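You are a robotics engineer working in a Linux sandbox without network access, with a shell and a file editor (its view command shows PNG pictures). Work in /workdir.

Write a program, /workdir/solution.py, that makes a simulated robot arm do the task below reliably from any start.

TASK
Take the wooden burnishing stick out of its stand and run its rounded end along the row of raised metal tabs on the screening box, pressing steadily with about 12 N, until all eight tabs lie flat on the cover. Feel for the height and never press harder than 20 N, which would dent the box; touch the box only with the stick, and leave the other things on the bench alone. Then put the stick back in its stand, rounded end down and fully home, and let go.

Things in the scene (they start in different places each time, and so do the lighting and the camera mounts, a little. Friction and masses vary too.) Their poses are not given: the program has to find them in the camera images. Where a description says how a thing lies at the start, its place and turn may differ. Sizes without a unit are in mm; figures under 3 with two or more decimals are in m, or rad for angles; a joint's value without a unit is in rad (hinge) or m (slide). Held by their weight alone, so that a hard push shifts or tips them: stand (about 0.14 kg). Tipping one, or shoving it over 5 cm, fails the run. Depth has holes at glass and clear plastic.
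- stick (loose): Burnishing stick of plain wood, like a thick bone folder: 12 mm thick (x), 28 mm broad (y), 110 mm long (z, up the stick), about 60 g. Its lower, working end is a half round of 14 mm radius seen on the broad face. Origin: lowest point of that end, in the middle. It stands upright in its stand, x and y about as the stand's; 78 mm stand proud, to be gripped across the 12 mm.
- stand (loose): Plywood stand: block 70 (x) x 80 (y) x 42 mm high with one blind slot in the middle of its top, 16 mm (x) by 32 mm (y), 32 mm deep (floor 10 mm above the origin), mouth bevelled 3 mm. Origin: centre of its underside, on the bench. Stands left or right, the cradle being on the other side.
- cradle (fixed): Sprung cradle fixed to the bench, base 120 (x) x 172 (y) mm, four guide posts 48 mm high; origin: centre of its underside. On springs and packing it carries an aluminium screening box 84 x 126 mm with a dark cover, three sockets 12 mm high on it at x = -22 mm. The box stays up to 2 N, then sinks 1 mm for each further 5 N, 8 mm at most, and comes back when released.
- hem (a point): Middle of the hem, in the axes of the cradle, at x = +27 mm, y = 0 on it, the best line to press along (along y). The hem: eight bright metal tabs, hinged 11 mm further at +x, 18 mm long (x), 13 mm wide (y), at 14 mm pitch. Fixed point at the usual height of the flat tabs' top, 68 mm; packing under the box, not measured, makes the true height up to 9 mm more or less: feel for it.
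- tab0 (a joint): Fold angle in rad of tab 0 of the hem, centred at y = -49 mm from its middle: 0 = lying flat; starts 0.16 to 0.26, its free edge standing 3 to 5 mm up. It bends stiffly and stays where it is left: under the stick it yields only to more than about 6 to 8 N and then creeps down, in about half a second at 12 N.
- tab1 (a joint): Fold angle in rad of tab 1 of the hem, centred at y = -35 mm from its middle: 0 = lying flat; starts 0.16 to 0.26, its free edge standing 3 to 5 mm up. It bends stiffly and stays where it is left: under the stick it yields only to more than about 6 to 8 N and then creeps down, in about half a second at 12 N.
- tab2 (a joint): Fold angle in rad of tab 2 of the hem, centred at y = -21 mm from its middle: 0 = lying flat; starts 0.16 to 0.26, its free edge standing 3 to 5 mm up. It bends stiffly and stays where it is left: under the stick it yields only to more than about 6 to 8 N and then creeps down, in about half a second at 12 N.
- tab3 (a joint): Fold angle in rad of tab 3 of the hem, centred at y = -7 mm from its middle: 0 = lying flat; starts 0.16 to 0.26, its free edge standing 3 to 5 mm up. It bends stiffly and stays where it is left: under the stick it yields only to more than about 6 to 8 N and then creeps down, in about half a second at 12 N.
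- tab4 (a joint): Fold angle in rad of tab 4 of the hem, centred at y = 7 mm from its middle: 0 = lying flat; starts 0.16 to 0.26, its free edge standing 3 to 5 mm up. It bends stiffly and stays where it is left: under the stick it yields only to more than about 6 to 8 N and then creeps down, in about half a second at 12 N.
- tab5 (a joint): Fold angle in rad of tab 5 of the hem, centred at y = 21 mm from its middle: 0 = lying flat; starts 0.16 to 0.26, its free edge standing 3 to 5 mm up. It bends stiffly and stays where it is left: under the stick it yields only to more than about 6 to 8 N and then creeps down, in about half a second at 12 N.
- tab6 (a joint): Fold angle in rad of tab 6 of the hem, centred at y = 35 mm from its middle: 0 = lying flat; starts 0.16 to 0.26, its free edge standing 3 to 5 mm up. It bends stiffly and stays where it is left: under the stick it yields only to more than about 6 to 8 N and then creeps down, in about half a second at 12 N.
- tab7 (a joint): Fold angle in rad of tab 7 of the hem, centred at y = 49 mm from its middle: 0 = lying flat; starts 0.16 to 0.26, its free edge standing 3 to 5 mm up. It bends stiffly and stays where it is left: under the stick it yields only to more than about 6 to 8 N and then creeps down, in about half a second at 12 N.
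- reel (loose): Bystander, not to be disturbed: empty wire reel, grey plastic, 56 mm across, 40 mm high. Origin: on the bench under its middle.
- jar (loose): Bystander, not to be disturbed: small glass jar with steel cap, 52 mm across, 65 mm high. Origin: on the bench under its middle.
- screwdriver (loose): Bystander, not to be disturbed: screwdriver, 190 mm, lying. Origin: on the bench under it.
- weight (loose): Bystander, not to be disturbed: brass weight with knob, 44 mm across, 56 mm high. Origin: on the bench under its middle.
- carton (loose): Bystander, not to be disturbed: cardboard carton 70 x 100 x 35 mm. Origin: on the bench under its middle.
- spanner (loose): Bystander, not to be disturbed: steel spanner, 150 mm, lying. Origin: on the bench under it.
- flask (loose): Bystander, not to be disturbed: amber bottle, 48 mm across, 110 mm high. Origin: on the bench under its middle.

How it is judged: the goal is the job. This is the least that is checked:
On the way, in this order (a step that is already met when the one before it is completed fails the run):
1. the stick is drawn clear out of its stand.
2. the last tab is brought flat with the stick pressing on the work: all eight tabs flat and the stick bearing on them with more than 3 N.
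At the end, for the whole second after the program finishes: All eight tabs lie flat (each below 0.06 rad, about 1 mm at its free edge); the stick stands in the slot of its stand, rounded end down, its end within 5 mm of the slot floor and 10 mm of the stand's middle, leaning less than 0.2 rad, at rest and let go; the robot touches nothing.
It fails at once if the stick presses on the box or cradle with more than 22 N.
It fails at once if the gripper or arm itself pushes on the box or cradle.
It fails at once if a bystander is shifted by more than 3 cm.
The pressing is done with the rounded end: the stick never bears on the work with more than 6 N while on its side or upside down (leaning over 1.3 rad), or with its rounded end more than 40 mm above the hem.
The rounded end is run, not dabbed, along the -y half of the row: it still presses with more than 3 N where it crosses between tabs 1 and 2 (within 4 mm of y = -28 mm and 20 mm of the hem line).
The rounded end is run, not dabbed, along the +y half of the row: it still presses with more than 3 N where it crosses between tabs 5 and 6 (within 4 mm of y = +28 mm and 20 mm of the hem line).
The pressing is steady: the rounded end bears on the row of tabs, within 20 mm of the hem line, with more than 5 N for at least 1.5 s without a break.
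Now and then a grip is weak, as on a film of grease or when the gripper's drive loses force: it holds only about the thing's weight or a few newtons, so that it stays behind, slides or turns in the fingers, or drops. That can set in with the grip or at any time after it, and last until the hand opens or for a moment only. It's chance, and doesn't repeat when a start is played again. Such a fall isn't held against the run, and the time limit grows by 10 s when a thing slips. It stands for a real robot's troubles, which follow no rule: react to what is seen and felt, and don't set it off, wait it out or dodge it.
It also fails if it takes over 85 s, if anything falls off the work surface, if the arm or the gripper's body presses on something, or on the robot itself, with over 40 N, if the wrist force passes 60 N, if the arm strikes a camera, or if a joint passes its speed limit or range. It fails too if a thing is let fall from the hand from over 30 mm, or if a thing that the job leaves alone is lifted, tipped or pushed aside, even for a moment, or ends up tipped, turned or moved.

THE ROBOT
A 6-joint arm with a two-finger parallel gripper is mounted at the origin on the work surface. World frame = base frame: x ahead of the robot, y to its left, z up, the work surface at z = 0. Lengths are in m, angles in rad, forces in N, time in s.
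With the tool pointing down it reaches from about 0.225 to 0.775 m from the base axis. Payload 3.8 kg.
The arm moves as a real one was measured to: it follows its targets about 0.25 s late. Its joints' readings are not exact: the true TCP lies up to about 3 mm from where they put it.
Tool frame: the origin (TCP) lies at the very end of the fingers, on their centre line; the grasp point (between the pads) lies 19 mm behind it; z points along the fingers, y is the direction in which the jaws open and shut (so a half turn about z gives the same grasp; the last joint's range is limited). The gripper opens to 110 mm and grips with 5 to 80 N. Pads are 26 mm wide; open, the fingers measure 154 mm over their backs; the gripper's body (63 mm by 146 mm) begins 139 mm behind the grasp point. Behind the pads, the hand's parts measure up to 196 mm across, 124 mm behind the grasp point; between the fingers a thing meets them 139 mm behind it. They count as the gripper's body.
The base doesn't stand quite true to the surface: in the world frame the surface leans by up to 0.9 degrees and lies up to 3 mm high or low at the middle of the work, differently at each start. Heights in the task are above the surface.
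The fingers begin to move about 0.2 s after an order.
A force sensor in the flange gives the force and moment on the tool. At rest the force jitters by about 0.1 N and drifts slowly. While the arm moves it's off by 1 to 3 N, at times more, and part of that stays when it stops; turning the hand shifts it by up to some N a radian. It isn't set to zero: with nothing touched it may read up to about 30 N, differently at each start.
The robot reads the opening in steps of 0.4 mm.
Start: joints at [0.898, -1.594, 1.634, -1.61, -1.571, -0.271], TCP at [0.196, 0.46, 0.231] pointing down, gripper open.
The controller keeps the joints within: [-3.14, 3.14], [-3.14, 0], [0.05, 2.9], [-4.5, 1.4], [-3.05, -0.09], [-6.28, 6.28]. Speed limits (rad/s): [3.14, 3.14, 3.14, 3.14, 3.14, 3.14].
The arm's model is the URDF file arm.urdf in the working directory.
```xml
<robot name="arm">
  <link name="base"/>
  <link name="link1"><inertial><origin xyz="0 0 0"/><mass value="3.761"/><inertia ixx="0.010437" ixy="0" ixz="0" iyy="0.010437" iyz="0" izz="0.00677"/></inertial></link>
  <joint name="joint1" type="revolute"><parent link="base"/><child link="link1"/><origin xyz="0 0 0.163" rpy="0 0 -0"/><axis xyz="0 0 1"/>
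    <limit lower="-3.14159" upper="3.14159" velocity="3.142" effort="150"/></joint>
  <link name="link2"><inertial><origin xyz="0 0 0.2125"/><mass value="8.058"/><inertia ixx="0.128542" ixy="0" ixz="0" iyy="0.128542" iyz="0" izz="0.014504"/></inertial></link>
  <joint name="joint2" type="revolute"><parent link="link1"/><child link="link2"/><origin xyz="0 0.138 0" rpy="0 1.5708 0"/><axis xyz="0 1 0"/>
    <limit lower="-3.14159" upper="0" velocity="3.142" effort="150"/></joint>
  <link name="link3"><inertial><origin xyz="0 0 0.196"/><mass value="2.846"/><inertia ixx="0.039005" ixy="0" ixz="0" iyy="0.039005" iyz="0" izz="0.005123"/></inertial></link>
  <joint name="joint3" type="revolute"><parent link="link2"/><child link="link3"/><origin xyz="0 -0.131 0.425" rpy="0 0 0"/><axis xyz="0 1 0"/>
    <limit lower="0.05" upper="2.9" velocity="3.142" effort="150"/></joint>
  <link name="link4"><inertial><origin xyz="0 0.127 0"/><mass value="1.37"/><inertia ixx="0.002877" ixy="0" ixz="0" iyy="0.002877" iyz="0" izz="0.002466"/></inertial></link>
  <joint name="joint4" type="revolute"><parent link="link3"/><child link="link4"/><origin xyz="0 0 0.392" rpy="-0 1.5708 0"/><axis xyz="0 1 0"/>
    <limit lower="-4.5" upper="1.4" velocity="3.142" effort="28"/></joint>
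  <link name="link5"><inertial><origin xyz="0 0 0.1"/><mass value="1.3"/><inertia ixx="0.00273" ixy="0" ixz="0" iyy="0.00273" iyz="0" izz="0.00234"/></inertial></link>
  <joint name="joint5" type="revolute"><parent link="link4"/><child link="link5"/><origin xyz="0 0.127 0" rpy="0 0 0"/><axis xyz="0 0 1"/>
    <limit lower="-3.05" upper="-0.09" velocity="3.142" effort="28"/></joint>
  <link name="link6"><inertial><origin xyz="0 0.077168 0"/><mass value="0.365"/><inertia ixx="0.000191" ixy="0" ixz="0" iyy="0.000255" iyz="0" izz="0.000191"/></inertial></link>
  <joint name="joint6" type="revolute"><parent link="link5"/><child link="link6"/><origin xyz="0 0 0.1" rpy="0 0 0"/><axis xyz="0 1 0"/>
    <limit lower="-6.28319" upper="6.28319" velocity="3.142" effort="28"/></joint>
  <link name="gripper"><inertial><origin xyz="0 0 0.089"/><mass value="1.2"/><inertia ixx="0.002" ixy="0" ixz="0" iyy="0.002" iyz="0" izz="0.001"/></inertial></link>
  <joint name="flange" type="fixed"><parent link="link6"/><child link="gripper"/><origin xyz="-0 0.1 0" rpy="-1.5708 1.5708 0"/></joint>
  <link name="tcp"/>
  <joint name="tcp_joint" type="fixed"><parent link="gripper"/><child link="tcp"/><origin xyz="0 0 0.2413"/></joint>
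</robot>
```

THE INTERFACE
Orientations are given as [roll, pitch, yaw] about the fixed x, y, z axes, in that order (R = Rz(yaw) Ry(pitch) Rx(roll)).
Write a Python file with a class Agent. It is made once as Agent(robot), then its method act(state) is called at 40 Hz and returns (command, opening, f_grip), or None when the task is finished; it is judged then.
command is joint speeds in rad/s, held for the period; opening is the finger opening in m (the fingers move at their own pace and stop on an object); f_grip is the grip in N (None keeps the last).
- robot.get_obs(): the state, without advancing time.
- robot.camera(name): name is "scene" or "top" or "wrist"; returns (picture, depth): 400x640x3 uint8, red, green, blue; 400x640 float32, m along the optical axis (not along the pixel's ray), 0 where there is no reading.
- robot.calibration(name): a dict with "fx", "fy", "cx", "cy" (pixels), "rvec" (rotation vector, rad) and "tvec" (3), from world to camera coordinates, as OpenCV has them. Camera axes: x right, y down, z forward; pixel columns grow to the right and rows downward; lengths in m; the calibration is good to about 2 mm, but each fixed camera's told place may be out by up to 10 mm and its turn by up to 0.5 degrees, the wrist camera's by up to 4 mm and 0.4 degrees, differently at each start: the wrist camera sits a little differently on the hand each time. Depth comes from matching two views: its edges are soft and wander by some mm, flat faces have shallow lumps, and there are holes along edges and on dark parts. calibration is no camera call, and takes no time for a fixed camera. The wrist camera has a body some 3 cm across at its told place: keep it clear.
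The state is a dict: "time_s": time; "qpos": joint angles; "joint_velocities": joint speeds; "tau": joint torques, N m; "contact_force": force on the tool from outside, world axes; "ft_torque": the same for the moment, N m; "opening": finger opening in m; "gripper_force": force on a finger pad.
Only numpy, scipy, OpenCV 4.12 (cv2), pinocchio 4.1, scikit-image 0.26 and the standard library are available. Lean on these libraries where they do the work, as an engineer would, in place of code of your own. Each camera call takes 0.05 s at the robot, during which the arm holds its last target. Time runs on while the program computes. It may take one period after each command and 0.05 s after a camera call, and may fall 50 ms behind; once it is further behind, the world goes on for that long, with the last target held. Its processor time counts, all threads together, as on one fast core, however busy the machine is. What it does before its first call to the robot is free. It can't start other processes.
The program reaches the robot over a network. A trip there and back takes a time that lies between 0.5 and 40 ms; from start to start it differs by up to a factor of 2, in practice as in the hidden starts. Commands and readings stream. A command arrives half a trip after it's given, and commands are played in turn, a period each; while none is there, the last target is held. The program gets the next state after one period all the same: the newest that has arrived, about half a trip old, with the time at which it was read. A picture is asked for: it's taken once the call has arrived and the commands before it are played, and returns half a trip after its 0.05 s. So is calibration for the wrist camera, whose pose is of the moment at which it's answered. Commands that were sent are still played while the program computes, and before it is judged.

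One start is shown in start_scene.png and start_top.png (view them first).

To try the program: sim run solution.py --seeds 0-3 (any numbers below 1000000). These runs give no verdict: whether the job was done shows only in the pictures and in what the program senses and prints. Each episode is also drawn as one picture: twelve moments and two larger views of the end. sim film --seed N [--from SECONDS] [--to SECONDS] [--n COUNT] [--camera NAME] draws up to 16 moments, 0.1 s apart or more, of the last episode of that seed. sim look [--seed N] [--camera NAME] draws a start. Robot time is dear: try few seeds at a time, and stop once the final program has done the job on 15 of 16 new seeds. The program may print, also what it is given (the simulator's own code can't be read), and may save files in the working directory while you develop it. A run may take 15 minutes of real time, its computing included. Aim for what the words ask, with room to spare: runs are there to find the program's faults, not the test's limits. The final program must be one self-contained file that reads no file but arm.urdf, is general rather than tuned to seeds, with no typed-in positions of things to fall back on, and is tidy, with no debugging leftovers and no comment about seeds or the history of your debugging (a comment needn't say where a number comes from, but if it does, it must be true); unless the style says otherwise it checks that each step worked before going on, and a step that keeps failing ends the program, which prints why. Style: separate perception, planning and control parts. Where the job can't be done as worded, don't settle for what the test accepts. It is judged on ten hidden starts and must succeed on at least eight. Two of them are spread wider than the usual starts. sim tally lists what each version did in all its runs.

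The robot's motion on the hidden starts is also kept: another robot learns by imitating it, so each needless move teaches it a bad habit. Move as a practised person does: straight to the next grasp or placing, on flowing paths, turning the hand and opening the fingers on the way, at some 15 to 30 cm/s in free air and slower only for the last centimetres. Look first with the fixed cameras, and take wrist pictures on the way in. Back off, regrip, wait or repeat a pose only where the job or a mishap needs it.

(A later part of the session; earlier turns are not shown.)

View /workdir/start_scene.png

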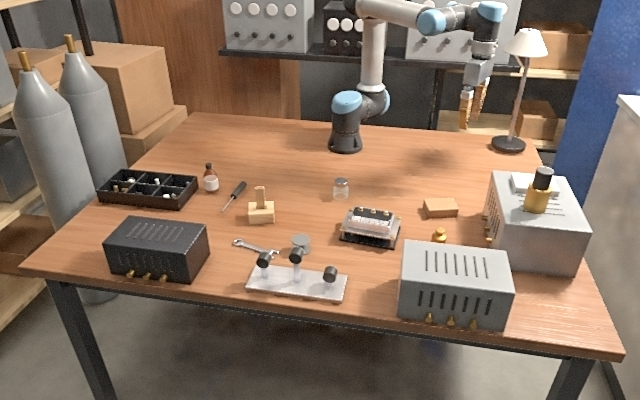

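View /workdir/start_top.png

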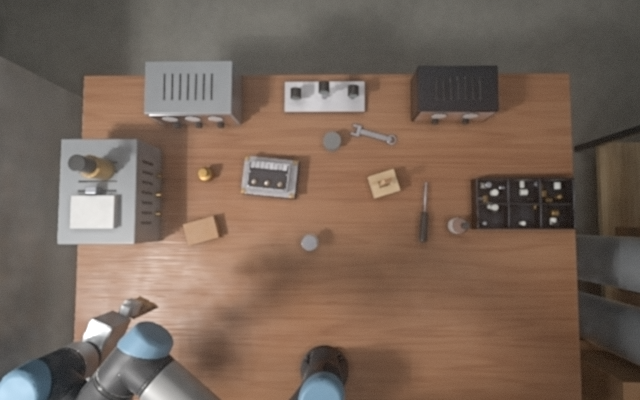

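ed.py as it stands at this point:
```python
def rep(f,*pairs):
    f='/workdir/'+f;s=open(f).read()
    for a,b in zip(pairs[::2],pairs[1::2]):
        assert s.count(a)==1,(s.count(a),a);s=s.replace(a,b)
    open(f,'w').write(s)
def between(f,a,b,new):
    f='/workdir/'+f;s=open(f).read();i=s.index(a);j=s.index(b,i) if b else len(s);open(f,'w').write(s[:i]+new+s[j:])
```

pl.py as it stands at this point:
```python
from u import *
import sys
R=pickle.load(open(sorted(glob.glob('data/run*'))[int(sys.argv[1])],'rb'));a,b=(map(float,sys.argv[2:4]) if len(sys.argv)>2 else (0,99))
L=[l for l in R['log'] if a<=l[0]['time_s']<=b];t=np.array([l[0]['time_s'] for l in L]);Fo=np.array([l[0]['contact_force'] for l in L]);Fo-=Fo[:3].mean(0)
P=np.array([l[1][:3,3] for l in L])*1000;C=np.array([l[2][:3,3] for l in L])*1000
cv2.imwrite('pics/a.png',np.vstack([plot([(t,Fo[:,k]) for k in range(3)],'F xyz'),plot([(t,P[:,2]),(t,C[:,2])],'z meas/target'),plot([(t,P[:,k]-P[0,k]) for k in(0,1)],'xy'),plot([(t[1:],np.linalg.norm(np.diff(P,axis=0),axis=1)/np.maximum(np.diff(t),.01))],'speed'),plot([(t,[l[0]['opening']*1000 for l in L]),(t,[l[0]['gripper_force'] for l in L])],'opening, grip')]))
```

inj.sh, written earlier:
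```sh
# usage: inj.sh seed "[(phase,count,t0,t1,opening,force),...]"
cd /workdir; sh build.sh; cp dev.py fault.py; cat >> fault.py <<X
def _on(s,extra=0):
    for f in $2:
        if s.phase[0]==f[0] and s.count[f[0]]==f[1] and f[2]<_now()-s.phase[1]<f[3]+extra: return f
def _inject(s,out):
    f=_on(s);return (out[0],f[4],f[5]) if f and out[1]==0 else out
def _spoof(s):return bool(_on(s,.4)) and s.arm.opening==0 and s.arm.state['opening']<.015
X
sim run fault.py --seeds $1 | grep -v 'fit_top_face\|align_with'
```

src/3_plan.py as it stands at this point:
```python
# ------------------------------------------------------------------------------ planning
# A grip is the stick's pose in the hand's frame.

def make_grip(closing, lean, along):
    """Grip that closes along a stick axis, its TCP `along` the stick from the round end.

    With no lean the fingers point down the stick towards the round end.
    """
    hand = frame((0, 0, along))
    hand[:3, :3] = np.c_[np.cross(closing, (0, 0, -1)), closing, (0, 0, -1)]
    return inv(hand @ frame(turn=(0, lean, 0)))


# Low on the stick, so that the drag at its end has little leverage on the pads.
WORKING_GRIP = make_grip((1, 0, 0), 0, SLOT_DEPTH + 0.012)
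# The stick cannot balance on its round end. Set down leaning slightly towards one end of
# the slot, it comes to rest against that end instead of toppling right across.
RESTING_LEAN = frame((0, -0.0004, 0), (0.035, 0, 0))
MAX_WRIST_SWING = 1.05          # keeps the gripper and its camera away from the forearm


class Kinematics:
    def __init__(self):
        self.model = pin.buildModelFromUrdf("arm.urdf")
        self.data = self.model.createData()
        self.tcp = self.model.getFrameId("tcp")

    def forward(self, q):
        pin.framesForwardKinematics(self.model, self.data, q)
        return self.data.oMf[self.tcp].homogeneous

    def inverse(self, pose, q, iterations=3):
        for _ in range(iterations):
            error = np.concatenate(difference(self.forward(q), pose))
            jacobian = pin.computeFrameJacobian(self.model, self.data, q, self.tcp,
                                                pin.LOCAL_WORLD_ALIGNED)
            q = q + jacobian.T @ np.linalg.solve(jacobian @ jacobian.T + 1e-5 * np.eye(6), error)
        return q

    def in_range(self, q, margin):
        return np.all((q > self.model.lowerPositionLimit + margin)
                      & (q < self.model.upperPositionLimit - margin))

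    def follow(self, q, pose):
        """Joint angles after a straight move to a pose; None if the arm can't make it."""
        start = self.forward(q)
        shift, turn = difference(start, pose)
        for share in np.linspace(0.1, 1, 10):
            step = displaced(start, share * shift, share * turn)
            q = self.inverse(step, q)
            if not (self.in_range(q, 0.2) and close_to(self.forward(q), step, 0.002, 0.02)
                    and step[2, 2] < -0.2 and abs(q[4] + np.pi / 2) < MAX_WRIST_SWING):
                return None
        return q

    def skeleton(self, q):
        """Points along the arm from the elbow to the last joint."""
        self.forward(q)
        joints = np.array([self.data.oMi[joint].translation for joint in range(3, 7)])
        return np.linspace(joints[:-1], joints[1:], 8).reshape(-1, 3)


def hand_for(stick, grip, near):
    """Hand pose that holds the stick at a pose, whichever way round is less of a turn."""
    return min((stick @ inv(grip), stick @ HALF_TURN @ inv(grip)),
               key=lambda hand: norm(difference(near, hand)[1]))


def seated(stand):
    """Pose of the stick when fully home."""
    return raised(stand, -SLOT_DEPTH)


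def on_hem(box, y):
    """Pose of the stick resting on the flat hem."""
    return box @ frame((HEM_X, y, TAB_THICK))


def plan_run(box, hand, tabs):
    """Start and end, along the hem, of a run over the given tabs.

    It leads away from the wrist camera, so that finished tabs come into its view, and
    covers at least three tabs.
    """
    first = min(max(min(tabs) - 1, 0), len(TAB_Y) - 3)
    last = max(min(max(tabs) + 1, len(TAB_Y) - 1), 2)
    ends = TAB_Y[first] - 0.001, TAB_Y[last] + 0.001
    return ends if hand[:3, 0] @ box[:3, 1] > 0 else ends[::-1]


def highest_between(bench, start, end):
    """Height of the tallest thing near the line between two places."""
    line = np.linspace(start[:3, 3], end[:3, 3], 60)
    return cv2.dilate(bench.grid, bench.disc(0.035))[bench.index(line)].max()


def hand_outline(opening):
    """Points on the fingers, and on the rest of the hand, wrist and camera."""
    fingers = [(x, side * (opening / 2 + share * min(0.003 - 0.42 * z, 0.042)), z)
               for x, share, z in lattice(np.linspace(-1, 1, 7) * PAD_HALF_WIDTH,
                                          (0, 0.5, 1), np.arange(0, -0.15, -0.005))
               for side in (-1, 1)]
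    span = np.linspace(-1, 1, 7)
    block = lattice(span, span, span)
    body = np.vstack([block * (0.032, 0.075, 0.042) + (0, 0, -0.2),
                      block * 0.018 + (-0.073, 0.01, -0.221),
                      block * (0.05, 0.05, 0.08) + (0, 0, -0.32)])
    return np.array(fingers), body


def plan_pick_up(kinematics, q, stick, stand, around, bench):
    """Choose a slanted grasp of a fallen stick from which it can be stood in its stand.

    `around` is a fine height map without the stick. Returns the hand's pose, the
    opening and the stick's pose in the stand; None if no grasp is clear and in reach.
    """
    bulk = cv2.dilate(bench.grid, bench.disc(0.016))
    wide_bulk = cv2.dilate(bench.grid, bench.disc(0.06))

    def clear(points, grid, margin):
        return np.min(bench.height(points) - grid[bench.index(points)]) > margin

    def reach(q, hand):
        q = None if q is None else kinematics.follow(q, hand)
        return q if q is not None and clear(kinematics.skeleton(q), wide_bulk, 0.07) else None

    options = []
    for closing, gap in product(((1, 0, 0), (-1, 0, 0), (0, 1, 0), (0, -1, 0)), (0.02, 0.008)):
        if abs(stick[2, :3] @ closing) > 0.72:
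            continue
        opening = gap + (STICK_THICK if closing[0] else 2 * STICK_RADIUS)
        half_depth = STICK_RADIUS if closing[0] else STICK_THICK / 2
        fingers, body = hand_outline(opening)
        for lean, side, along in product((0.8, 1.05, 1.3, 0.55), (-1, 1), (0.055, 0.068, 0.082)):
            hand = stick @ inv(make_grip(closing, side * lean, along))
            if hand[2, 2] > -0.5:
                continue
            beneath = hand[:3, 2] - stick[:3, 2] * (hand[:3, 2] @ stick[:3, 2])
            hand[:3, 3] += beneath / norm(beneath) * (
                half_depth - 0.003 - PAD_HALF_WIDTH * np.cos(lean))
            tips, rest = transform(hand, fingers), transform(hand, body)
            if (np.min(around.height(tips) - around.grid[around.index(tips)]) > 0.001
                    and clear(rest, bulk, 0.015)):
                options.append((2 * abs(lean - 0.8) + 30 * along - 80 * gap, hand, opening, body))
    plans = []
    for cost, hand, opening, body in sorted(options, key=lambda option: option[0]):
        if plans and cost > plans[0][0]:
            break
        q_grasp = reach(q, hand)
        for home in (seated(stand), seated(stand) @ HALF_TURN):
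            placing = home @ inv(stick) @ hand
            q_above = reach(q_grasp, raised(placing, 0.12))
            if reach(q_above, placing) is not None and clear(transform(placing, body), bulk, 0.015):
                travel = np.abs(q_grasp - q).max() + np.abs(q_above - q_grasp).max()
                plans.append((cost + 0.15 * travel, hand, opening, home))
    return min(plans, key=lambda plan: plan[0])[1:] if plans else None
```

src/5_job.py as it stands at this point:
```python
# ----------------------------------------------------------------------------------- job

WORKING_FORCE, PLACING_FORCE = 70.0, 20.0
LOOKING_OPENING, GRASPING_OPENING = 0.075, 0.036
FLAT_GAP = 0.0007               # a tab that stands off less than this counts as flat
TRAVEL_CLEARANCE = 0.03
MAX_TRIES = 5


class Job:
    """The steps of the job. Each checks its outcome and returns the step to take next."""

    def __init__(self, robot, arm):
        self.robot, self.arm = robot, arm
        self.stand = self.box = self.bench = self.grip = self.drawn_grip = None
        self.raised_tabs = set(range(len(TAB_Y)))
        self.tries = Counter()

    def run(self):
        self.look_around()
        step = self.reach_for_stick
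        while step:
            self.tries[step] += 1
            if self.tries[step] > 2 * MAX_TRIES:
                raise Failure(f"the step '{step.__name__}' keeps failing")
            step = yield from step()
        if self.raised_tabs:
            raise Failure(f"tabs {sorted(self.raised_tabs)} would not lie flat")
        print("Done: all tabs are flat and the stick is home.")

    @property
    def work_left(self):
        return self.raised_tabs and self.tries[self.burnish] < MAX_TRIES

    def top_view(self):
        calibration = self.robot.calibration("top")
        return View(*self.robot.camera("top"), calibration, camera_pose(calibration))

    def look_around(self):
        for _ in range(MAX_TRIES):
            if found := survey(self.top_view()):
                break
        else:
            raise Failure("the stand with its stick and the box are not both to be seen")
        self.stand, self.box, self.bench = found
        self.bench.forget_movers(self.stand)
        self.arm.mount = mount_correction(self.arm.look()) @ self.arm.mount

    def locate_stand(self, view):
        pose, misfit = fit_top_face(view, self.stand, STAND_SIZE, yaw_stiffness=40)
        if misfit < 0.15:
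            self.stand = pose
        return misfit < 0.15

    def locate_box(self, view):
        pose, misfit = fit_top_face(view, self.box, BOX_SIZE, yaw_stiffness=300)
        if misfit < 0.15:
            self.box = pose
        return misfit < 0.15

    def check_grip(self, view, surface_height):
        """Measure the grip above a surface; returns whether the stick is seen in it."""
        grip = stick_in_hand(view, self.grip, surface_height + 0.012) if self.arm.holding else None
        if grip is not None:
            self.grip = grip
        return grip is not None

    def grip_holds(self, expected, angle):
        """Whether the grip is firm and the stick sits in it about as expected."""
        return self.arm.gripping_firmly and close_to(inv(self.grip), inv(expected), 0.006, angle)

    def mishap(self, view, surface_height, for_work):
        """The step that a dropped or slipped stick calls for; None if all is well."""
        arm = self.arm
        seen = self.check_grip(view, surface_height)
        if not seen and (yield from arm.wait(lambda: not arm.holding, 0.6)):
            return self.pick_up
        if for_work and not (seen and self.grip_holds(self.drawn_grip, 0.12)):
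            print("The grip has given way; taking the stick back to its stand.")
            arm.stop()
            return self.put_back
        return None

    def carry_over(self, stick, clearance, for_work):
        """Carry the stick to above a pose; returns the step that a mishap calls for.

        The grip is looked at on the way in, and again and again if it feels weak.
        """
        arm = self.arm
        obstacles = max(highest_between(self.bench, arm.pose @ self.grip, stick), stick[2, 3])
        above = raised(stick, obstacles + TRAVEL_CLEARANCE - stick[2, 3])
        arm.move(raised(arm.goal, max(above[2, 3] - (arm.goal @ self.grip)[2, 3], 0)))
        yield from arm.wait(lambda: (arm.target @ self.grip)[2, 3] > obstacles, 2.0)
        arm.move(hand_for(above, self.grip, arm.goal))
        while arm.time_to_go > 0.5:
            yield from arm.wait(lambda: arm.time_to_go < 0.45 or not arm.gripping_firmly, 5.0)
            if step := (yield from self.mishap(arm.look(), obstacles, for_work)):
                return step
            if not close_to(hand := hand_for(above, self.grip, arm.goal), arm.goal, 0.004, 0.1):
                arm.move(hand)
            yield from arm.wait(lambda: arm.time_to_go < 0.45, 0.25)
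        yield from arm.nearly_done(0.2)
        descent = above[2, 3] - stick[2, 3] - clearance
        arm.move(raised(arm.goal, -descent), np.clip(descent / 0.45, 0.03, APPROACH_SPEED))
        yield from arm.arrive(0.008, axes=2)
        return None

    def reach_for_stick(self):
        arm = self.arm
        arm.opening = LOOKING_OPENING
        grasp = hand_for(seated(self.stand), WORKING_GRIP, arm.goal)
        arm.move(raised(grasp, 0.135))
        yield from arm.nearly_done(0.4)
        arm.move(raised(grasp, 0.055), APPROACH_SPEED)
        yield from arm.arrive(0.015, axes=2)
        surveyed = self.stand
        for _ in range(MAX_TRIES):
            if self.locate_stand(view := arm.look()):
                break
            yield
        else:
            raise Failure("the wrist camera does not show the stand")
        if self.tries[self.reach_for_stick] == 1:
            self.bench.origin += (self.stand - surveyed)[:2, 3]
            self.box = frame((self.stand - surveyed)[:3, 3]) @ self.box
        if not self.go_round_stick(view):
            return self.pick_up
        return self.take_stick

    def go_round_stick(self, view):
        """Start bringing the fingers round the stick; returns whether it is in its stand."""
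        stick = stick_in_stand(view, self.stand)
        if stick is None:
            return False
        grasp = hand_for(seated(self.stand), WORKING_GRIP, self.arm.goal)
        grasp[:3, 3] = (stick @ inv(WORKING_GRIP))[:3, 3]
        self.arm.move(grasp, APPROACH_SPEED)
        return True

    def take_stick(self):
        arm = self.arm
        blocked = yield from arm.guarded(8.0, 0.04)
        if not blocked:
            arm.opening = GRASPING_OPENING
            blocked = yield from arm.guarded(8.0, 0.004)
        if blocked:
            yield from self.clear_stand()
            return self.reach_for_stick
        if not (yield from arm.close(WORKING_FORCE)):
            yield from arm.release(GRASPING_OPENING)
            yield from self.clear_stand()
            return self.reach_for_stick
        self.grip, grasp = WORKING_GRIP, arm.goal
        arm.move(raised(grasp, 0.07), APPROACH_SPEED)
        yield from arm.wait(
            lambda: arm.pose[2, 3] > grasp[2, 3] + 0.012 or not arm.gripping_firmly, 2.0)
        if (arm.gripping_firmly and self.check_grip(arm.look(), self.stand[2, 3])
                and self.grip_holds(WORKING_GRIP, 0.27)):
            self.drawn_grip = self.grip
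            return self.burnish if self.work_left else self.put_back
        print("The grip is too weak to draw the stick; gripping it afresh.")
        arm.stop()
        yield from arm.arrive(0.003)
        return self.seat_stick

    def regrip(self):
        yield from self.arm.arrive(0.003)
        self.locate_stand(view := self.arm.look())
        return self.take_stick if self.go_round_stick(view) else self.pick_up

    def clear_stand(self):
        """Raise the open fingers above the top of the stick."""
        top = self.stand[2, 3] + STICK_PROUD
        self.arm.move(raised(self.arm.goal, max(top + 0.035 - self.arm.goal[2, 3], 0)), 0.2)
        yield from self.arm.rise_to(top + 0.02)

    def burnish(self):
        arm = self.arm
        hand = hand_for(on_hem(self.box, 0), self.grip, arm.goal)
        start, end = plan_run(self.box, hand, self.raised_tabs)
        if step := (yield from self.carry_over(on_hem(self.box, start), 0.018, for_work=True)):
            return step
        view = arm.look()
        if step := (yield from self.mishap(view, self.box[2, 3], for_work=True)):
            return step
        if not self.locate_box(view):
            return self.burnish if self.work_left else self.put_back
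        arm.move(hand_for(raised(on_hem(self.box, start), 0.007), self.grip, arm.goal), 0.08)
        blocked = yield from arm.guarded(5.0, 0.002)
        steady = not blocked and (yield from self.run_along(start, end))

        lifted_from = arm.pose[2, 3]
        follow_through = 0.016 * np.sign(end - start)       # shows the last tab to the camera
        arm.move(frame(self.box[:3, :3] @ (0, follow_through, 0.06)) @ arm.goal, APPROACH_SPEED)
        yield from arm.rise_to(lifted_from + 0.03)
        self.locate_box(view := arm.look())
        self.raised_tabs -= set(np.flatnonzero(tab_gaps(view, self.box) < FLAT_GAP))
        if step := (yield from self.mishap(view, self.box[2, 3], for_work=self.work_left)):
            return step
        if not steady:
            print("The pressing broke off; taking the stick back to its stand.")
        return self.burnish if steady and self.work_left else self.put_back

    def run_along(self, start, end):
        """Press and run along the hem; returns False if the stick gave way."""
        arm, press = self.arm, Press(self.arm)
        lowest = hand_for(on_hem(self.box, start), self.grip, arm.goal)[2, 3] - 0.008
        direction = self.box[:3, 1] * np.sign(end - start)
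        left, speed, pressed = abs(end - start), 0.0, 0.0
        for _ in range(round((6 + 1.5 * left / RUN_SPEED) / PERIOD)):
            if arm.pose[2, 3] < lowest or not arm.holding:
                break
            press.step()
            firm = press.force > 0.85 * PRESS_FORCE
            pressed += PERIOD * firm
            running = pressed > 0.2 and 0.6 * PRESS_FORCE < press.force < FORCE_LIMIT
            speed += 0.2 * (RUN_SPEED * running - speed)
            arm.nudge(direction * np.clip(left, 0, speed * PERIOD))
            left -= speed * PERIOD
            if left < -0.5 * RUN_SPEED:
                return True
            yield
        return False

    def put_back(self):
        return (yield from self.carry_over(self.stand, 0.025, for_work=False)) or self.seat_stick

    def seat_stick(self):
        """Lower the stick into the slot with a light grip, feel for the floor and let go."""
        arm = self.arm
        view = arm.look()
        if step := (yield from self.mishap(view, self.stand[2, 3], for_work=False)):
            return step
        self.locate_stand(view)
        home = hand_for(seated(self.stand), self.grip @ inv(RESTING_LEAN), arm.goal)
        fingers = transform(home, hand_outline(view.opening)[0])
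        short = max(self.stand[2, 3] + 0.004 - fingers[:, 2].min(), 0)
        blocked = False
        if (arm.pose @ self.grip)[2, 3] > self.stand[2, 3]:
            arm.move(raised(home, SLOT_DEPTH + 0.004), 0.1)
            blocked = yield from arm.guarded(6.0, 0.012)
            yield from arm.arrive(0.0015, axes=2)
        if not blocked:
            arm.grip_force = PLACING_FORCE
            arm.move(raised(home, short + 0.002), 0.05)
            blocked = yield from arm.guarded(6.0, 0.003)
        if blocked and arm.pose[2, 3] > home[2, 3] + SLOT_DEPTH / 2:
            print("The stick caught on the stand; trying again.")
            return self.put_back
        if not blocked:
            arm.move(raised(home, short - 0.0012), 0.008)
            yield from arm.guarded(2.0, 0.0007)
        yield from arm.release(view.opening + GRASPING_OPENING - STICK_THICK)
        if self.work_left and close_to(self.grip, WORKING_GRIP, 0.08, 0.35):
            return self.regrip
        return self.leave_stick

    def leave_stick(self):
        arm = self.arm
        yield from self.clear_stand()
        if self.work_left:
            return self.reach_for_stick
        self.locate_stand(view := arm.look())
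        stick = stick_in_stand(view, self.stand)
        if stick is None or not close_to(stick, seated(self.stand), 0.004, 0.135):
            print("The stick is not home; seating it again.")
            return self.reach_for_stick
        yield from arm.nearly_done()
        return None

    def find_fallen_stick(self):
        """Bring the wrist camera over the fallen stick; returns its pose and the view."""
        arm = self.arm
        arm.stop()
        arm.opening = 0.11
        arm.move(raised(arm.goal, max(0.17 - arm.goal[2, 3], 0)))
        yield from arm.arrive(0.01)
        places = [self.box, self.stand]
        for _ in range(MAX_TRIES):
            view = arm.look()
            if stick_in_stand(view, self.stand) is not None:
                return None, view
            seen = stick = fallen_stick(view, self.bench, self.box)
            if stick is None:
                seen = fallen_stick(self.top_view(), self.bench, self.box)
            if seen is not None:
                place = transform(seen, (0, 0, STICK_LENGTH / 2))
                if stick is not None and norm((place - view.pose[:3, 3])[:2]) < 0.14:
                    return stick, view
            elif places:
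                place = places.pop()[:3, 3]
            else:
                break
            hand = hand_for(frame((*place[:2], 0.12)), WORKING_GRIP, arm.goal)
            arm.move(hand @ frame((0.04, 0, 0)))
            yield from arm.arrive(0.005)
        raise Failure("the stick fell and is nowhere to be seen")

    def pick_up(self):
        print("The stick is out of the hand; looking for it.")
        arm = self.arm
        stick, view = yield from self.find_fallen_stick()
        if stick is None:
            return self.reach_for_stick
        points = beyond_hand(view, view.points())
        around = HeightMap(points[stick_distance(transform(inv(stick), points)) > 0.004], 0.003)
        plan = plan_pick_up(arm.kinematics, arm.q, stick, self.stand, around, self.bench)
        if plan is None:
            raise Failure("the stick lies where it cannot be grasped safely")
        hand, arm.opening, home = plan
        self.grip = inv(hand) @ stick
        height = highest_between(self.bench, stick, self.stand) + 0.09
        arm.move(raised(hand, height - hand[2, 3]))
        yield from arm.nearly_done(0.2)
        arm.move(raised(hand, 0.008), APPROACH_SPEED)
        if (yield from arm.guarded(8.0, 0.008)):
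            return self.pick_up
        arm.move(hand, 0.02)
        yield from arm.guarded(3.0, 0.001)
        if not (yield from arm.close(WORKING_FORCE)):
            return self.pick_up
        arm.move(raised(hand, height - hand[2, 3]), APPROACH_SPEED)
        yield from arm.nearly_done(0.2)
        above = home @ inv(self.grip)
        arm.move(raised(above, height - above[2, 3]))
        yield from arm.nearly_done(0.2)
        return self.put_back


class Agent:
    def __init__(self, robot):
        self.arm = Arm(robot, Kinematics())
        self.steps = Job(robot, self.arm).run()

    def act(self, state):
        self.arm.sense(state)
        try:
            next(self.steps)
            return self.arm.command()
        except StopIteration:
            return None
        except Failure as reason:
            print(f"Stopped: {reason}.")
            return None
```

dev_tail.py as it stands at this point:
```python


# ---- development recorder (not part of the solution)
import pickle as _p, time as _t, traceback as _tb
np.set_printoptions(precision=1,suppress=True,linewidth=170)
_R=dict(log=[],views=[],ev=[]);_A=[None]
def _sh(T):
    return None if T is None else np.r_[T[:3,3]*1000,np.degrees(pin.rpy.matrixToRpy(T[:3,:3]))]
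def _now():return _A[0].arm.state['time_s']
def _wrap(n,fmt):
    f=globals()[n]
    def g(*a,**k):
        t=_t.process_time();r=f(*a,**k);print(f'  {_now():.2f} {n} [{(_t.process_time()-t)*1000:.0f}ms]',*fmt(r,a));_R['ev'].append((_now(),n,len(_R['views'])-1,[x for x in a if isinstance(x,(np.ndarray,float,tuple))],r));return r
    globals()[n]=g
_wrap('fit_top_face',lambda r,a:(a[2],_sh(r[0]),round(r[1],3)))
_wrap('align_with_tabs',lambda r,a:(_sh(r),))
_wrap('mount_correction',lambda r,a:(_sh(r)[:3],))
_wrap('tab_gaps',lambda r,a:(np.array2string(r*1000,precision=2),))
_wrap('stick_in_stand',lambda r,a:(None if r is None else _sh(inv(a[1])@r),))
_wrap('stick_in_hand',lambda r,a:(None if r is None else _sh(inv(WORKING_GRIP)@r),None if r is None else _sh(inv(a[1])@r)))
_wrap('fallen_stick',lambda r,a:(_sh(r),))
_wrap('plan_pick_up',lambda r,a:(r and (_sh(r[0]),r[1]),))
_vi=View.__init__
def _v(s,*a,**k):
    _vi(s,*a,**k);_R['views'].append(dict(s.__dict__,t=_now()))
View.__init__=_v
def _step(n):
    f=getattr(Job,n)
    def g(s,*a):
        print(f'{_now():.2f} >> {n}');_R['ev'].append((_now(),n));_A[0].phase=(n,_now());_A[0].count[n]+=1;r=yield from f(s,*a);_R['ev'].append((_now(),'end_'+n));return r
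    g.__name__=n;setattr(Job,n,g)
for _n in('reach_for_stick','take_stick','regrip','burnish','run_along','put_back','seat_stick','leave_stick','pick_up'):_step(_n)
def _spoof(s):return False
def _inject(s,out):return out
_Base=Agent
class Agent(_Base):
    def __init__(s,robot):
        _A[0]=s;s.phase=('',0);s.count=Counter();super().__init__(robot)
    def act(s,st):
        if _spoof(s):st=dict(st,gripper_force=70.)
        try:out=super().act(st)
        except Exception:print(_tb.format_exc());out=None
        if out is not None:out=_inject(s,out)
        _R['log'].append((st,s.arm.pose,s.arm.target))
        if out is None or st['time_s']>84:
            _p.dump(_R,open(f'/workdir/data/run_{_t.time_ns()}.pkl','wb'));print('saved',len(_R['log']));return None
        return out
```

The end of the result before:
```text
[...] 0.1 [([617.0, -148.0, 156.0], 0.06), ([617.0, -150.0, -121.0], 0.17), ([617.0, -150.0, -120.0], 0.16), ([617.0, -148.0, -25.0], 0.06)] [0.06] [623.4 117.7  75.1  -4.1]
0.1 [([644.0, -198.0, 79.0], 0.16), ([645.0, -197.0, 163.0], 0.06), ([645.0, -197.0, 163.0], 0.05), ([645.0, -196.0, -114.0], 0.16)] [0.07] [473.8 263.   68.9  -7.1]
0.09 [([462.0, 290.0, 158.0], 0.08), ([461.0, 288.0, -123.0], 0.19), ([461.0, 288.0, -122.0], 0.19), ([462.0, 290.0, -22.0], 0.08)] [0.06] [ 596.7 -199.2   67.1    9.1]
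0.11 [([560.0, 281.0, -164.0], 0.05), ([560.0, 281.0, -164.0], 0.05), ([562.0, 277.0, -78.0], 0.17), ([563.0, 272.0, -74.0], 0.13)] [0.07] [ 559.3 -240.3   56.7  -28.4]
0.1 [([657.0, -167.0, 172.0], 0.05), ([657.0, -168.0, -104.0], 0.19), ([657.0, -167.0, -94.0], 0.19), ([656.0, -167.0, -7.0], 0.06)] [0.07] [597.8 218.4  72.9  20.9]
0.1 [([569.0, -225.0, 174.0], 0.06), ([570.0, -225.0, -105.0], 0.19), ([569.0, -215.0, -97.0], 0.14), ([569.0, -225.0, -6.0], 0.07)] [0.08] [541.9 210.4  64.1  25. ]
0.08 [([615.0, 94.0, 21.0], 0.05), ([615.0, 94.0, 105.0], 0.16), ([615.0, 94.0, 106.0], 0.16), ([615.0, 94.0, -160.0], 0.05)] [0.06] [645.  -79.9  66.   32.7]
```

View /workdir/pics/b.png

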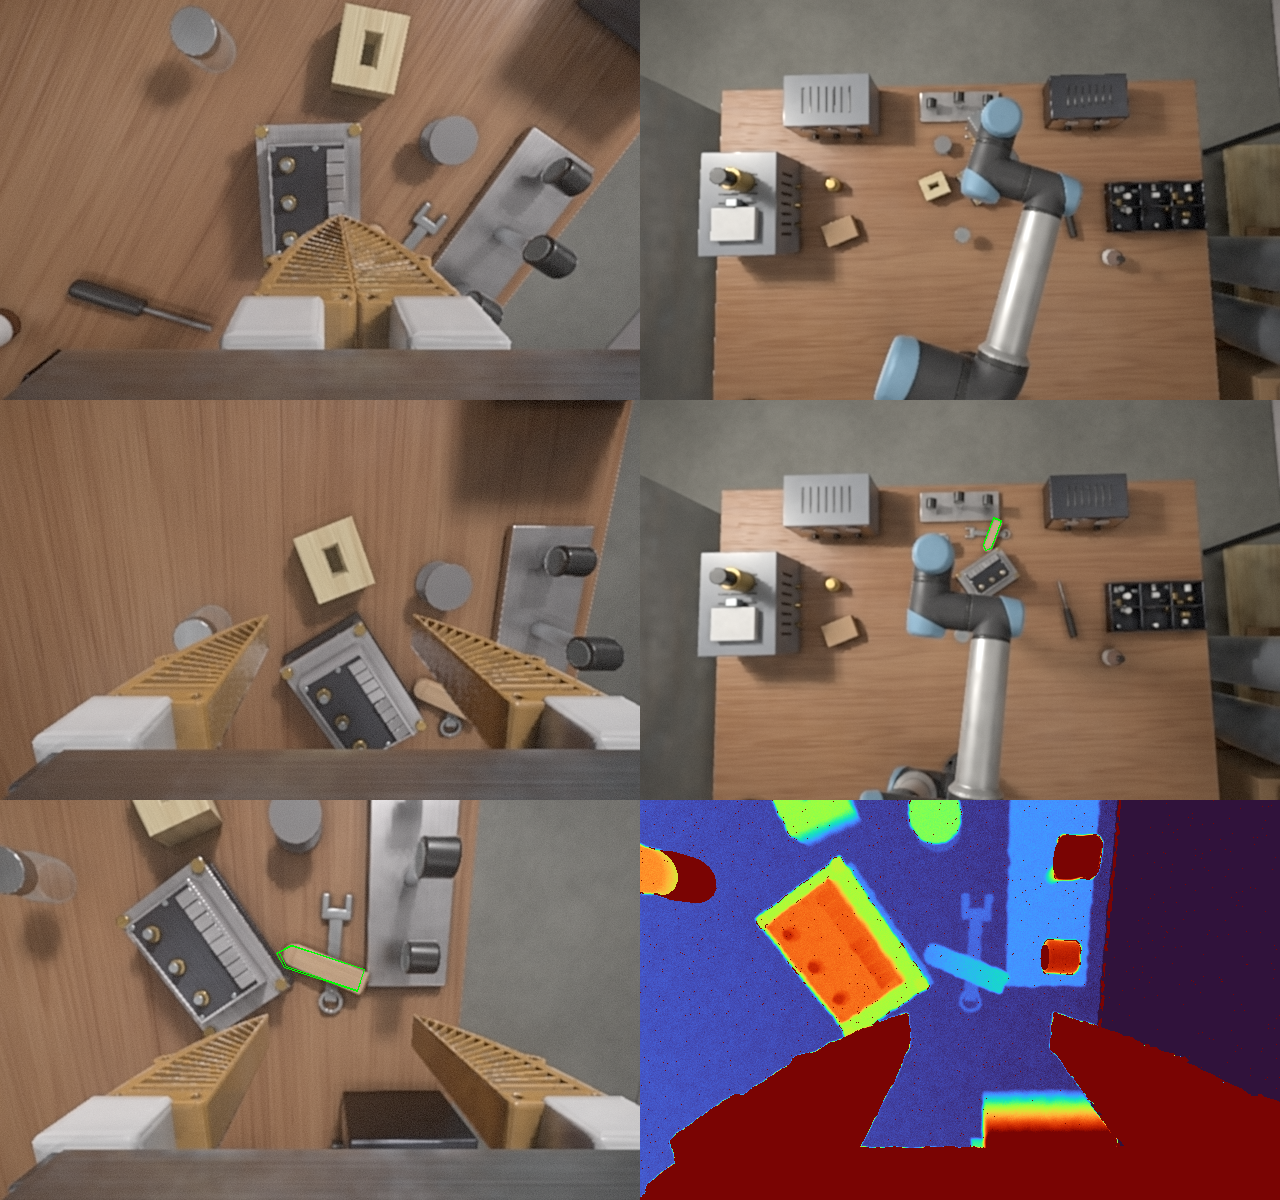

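```bash
cd /workdir; python - <<'E'
from ed import *
between('src/3_plan.py','def plan_pick_up',None,'''class PickUpPlanner:
    """Finds a grasp of a fallen stick with which it can be set down at a given pose.

    `bench` is the survey's height map, `around` a finer and newer one without the stick.
    """

    def __init__(self, kinematics, q, stick, bench, around):
        self.kinematics, self.q, self.stick = kinematics, q, stick
        self.bench, self.around = bench, around
        self.bulk = cv2.dilate(bench.grid, bench.disc(0.016))
        self.wide_bulk = cv2.dilate(bench.grid, bench.disc(0.06))

    def into_stand(self, stand):
        """A slanted grasp shares the quarter turn between picking up and standing up."""
        return self._plan((0.8, 1.05, 1.3, 0.55), (seated(stand), seated(stand) @ HALF_TURN))

    def onto_bench(self):
        """Lay the stick in a clear place within easy reach, across the arm's direction."""
        room = ndimage.distance_transform_edt(self.bench.grid < 0.01) * self.bench.cell
        spots = np.argwhere(room > 0.1) * self.bench.cell + self.bench.origin
        spots = spots[(np.abs(norm(spots, axis=1) - 0.48) < 0.1) & (spots[:, 0] > 0.3)]
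        if not len(spots):
            return None
        x, y = spots[np.argmin(norm(spots - self.stick[:2, 3], axis=1))]
        lying = frame(turn=(np.pi / 2, 0, 0)) @ frame((0, 0, -STICK_LENGTH / 2))
        places = []
        for way, quarters in product((0, np.pi), range(4)):
            height = 0.001 + (STICK_THICK / 2 if quarters % 2 else STICK_RADIUS)
            place = frame((x, y, self.around.plane @ (x, y, 1) + height),
                          (0, 0, np.arctan2(y, x) + way))
            places.append(place @ lying @ frame(turn=(0, 0, quarters * np.pi / 2)))
        return self._plan((1.57, 1.25, 1.9, 0.9), places)

    def _clear(self, points, grid, margin):
        return np.min(self.bench.height(points) - grid[self.bench.index(points)]) > margin

    def _reach(self, q, hand):
        q = None if q is None else self.kinematics.follow(q, hand)
        if q is not None and self._clear(self.kinematics.skeleton(q), self.wide_bulk, 0.07):
            return q
        return None

    def _grasps(self, leans):
        """Cost, hand pose and opening of each grasp that touches nothing else."""
        stick, around = self.stick, self.around
        for closing, gap in product(((1, 0, 0), (-1, 0, 0), (0, 1, 0), (0, -1, 0)), (0.02, 0.008)):
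            if abs(stick[2, :3] @ closing) > 0.72:
                continue
            opening = gap + (STICK_THICK if closing[0] else 2 * STICK_RADIUS)
            half_depth = STICK_RADIUS if closing[0] else STICK_THICK / 2
            fingers = finger_outline(opening)
            for lean, side, along in product(leans, (-1, 1), (0.055, 0.068, 0.082)):
                hand = stick @ inv(make_grip(closing, side * lean, along))
                beneath = hand[:3, 2] - stick[:3, 2] * (hand[:3, 2] @ stick[:3, 2])
                hand[:3, 3] += beneath / norm(beneath) * (
                    half_depth - 0.003 - PAD_HALF_WIDTH * abs(np.cos(lean)))
                tips = transform(hand, fingers)
                if (hand[2, 2] < -0.5
                        and np.min(around.height(tips) - around.grid[around.index(tips)]) > 0.001
                        and self._clear(transform(hand, BODY_OUTLINE), self.bulk, 0.015)):
                    yield 2 * abs(lean - leans[0]) + 30 * along - 80 * gap, hand, opening

    def _plan(self, leans, places):
        """The best hand pose to grasp at, opening, and hand pose to set down at, or None."""
        best_cost, best = np.inf, None
        for cost, hand, opening in sorted(self._grasps(leans), key=lambda grasp: grasp[0]):
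            if cost > best_cost:
                break
            q_grasp = self._reach(self.q, hand)
            for place in places:
                placing = place @ inv(self.stick) @ hand
                if not self._clear(transform(placing, BODY_OUTLINE), self.bulk, 0.015):
                    continue
                q_above = self._reach(q_grasp, raised(placing, 0.12))
                if self._reach(q_above, placing) is not None:
                    total = cost + 0.15 * (np.abs(q_grasp - self.q).max()
                                           + np.abs(q_above - q_grasp).max())
                    if total < best_cost:
                        best_cost, best = total, (hand, opening, placing)
        return best


''')
between('src/3_plan.py','def hand_outline','class PickUp','''def finger_outline(opening):
    """Points on the two wedge-shaped fingers, in the hand's frame."""
    x, share, z = lattice(np.linspace(-1, 1, 7) * PAD_HALF_WIDTH, (0, 0.5, 1),
                          np.arange(0, -0.15, -0.005)).T
    y = opening / 2 + share * np.minimum(0.003 - 0.42 * z, 0.042)
    return np.r_[np.c_[x, y, z], np.c_[x, -y, z]]


# Points on the gripper's body, the wrist camera and the wrist, in the hand's frame.
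BODY_OUTLINE = np.vstack([lattice(*[np.linspace(-1, 1, 7)] * 3) * half + centre for half, centre in (
    ((0.032, 0.075, 0.042), (0, 0, -0.2)),
    ((0.018, 0.018, 0.018), (-0.073, 0.01, -0.221)),
    ((0.05, 0.05, 0.08), (0, 0, -0.32)))])


''')
between('src/5_job.py','        plan = plan_pick_up','class Agent','''        planner = PickUpPlanner(arm.kinematics, arm.q, stick, self.bench, around)
        direct = planner.into_stand(self.stand)
        if not (plan := direct or planner.onto_bench()):
            raise Failure("the stick lies where it cannot be grasped safely")
        hand, opening, placing = plan
        arm.opening, self.grip = opening, inv(hand) @ stick
        height = highest_between(self.bench, stick, placing) + 0.09
        if not ((yield from self.lower_to(hand, height)) and (yield from arm.close(WORKING_FORCE))):
            yield from arm.release(opening)
            return self.pick_up
        arm.move(raised(arm.goal, height - arm.goal[2, 3]), APPROACH_SPEED)
        yield from arm.nearly_done(0.2)
        if not arm.holding:
            return self.pick_up
        if direct:
            arm.move(raised(placing, height - placing[2, 3]))
            yield from arm.nearly_done(0.2)
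            return self.put_back
        yield from self.lower_to(placing, height)
        yield from arm.release(opening)
        return self.pick_up

    def lower_to(self, hand, height):
        """Cross at a height and come down on a pose; returns whether the way was free."""
        arm = self.arm
        arm.move(raised(hand, height - hand[2, 3]))
        yield from arm.nearly_done()
        arm.grip_force = PLACING_FORCE
        arm.move(raised(hand, 0.008), APPROACH_SPEED)
        if (yield from arm.guarded(8.0, 0.008)):
            return False
        arm.move(hand, 0.02)
        yield from arm.guarded(3.0, 0.001)
        return True


''')
rep('src/5_job.py','hand_outline(view.opening)[0]','finger_outline(view.opening)','''        arm.opening = 0.11
''','','''        yield from arm.arrive(0.01)
''','''        yield from arm.arrive(0.03)
        yield from arm.release(FULL_OPENING)
''','LOOKING_OPENING, GRASPING_OPENING = 0.075','FULL_OPENING, LOOKING_OPENING, GRASPING_OPENING = 0.11, 0.075')
rep('dev_tail.py',"_wrap('plan_pick_up',lambda r,a:(r and (_sh(r[0]),r[1]),))","""_pl=PickUpPlanner._plan
def _pp(s,*a):
    r=_pl(s,*a);print('  plan',a[0],r and (_sh(r[0]),r[1],_sh(r[2])));return r
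PickUpPlanner._plan=_pp""")
E
sh inj.sh 9 "[('run_along',1,5,20,.0128,5)]"; python pl.py -1
```

View /workdir/pics/a.png

```text
seed 9: ran (68.14 s, 1.32 s of it while the program computed)
  peaks (forces smoothed over 0.04 s; joint_speed as a share of its limit): {'wrist_N': 14.28, 'joint_speed': 0.36}
  printed:
      0.02 mount_correction [37ms] [1.  2.  1.1]
    0.02 >> reach_for_stick
      2.77 stick_in_stand [12ms] [ -0.2  -0.3 -32.2  -1.1   0.9  -0. ]
    2.77 >> take_stick
      4.52 stick_in_hand [8ms] [ 0.  -0.  -0.3 -0.8 -0.   0. ] [ 0.  -0.  -0.3 -0.8 -0.   0. ]
    4.52 >> burnish
      5.14 stick_in_hand [5ms] [ 0.  -0.1 -0.4 -1.  -0.   0. ] [ 0.  -0.1 -0.1 -0.1 -0.   0. ]
      5.84 stick_in_hand [10ms] [ 0.  -0.  -0.5 -1.  -0.   0. ] [ 0.   0.1 -0.1 -0.  -0.   0. ]
    The grip has given way; taking the stick back to its stand.
    5.84 >> put_back
      5.84 stick_in_hand [6ms] [ 0.   0.2 -0.5 -0.8 -0.   0. ] [ 0.   0.3 -0.   0.2 -0.   0. ]
      6.24 stick_in_hand [5ms] [ 0.   0.3 -0.7 -0.6 -0.   0. ] [ 0.   0.1 -0.1  0.2 -0.   0. ]
    7.09 >> seat_stick
      7.09 stick_in_hand [7ms] [ 0.  -0.4 -0.4 -1.4 -0.   0. ] [ 0.  -0.8  0.3 -0.7 -0.   0. ]
    9.64 >> regrip
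      9.64 stick_in_stand [4ms] [ -0.1  -1.2 -32.2  -4.9   0.3  -0. ]
    9.64 >> take_stick
      10.84 stick_in_hand [7ms] [ 0.   1.5  0.2  2.5 -0.   0. ] [ 0.   1.5  0.2  2.5 -0.   0. ]
    10.84 >> burnish
      11.47 stick_in_hand [6ms] [ 0.   0.9  0.3  2.1 -0.   0. ] [ 0.  -0.6  0.2 -0.4 -0.   0. ]
      12.17 stick_in_hand [4ms] [ 0.   1.8  0.3  2.7 -0.   0. ] [ 0.   0.9 -0.   0.6 -0.   0. ]
    12.82 >> run_along
      19.12 tab_gaps [4ms] [  nan   nan   nan  2.78  0.08 -0.04 -0.12 -0.16]
      19.12 stick_in_hand [4ms] None None
    The grip has given way; taking the stick back to its stand.
    19.79 >> put_back
      19.82 stick_in_hand [4ms] None None
    20.07 >> pick_up
    The stick is out of the hand; looking for it.
      20.64 stick_in_stand [7ms] None
      20.64 fallen_stick [52ms] [705.8  11.6   2.1  94.3 -88.4   9.2]
      plan (0.8, 1.05, 1.3, 0.55) None
      plan (1.57, 1.25, 1.9, 0.9) (array([718.6, -41.9,   3.2, 178.3, -18.7, -76. ]), 0.036000000000000004, array([ 533.9,  215. ,    6.3, -180. ,  -18.9,  -68.1]))
    28.62 >> pick_up
    The stick is out of the hand; looking for it.
      30.12 stick_in_stand [7ms] None
      30.12 fallen_stick [59ms] [514.1 265.5   2.5 123.  -89.7 -11.7]
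      plan (0.8, 1.05, 1.3, 0.55) (array([534.1, 214.3,   8.5, 179.7,  44.3, -68.9]), 0.048, array([599.1,  86.3,  61.6, 180. , -45.8,  22.1]))
    35.32 >> pick_up
    The stick is out of the hand; looking for it.
      36.39 stick_in_stand [5ms] None
      36.39 fallen_stick [56ms] [515.  264.9   3.8 117.7 -89.6  -5.7]
      plan (0.8, 1.05, 1.3, 0.55) (array([535.6, 213.9,   9.7, 179.5,  44.4, -68.4]), 0.048, array([ 599.1,   86.3,   61.6, -180. ,  -45.8,   22.1]))
    39.77 >> pick_up
    The stick is out of the hand; looking for it.
      41.22 stick_in_stand [6ms] None
      41.22 fallen_stick [55ms] [ 490.6  257.6    3.8  -97.9  -89.2 -164.9]
      plan (0.8, 1.05, 1.3, 0.55) (array([ 497.4,  203. ,    9.7, -178.9,   44.3,  -82. ]), 0.048, array([599.1,  86.3,  61.6, 180. , -45.8,  22.1]))
    44.71 >> pick_up
    The stick is out of the hand; looking for it.
      46.16 stick_in_stand [5ms] None
      46.16 fallen_stick [52ms] [ 515.4  262.     4.7  -98.4  -89.5 -146.6]
      plan (0.8, 1.05, 1.3, 0.55) (array([ 538.6,  212.1,   10.7, -179.3,   44.2,  -64.6]), 0.048, array([599.1,  86.3,  61.6, 180. , -45.8,  22.1]))
    49.67 >> pick_up
    The stick is out of the hand; looking for it.
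      51.12 stick_in_stand [5ms] None
      51.12 fallen_stick [48ms] [ 536.   274.2    4.1 -107.7  -88.6 -118.8]
      plan (0.8, 1.05, 1.3, 0.55) (array([ 573.8,  234.2,    9.7, -178.2,   44.6,  -45.3]), 0.048, array([599.1,  86.3,  61.6, 180. , -45.8,  22.1]))
    54.67 >> pick_up
    The stick is out of the hand; looking for it.
      56.12 stick_in_stand [3ms] None
      56.12 fallen_stick [48ms] [ 551.6  292.4    3.3 -137.8  -89.1  -70. ]
      plan (0.8, 1.05, 1.3, 0.55) (array([ 600.3,  266.6,    8.7, -179.2,   44.8,  -27.3]), 0.048, array([599.1,  86.3,  61.6, 180. , -45.8,  22.1]))
    59.69 >> pick_up
    The stick is out of the hand; looking for it.
      61.14 stick_in_stand [6ms] None
      61.14 fallen_stick [112ms] [ 560.8  314.4    2.7 -120.1  -88.6  -69.4]
      plan (0.8, 1.05, 1.3, 0.55) (array([ 615.1,  305.2,    5.5, -178.5,   30.6,   -8.8]), 0.048, array([601.5,  87.3,  61.6, 180. , -60.2,  22.1]))
    64.88 >> pick_up
    The stick is out of the hand; looking for it.
      66.36 stick_in_stand [5ms] None
      66.36 fallen_stick [52ms] [562.8 338.6   1.8 168.7 -89.4  19.2]
      plan (0.8, 1.05, 1.3, 0.55) (array([617.3, 346.2,   4.7, 179.9,  30.4,   7.9]), 0.048, array([601.5,  87.3,  61.6, 180. , -60.2,  22.1]))
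    Stopped: the move would take a joint out of its range.
    saved 2549
seed 9 drawn, picture: /workdir/pics/film_11_9.png
1 run
```

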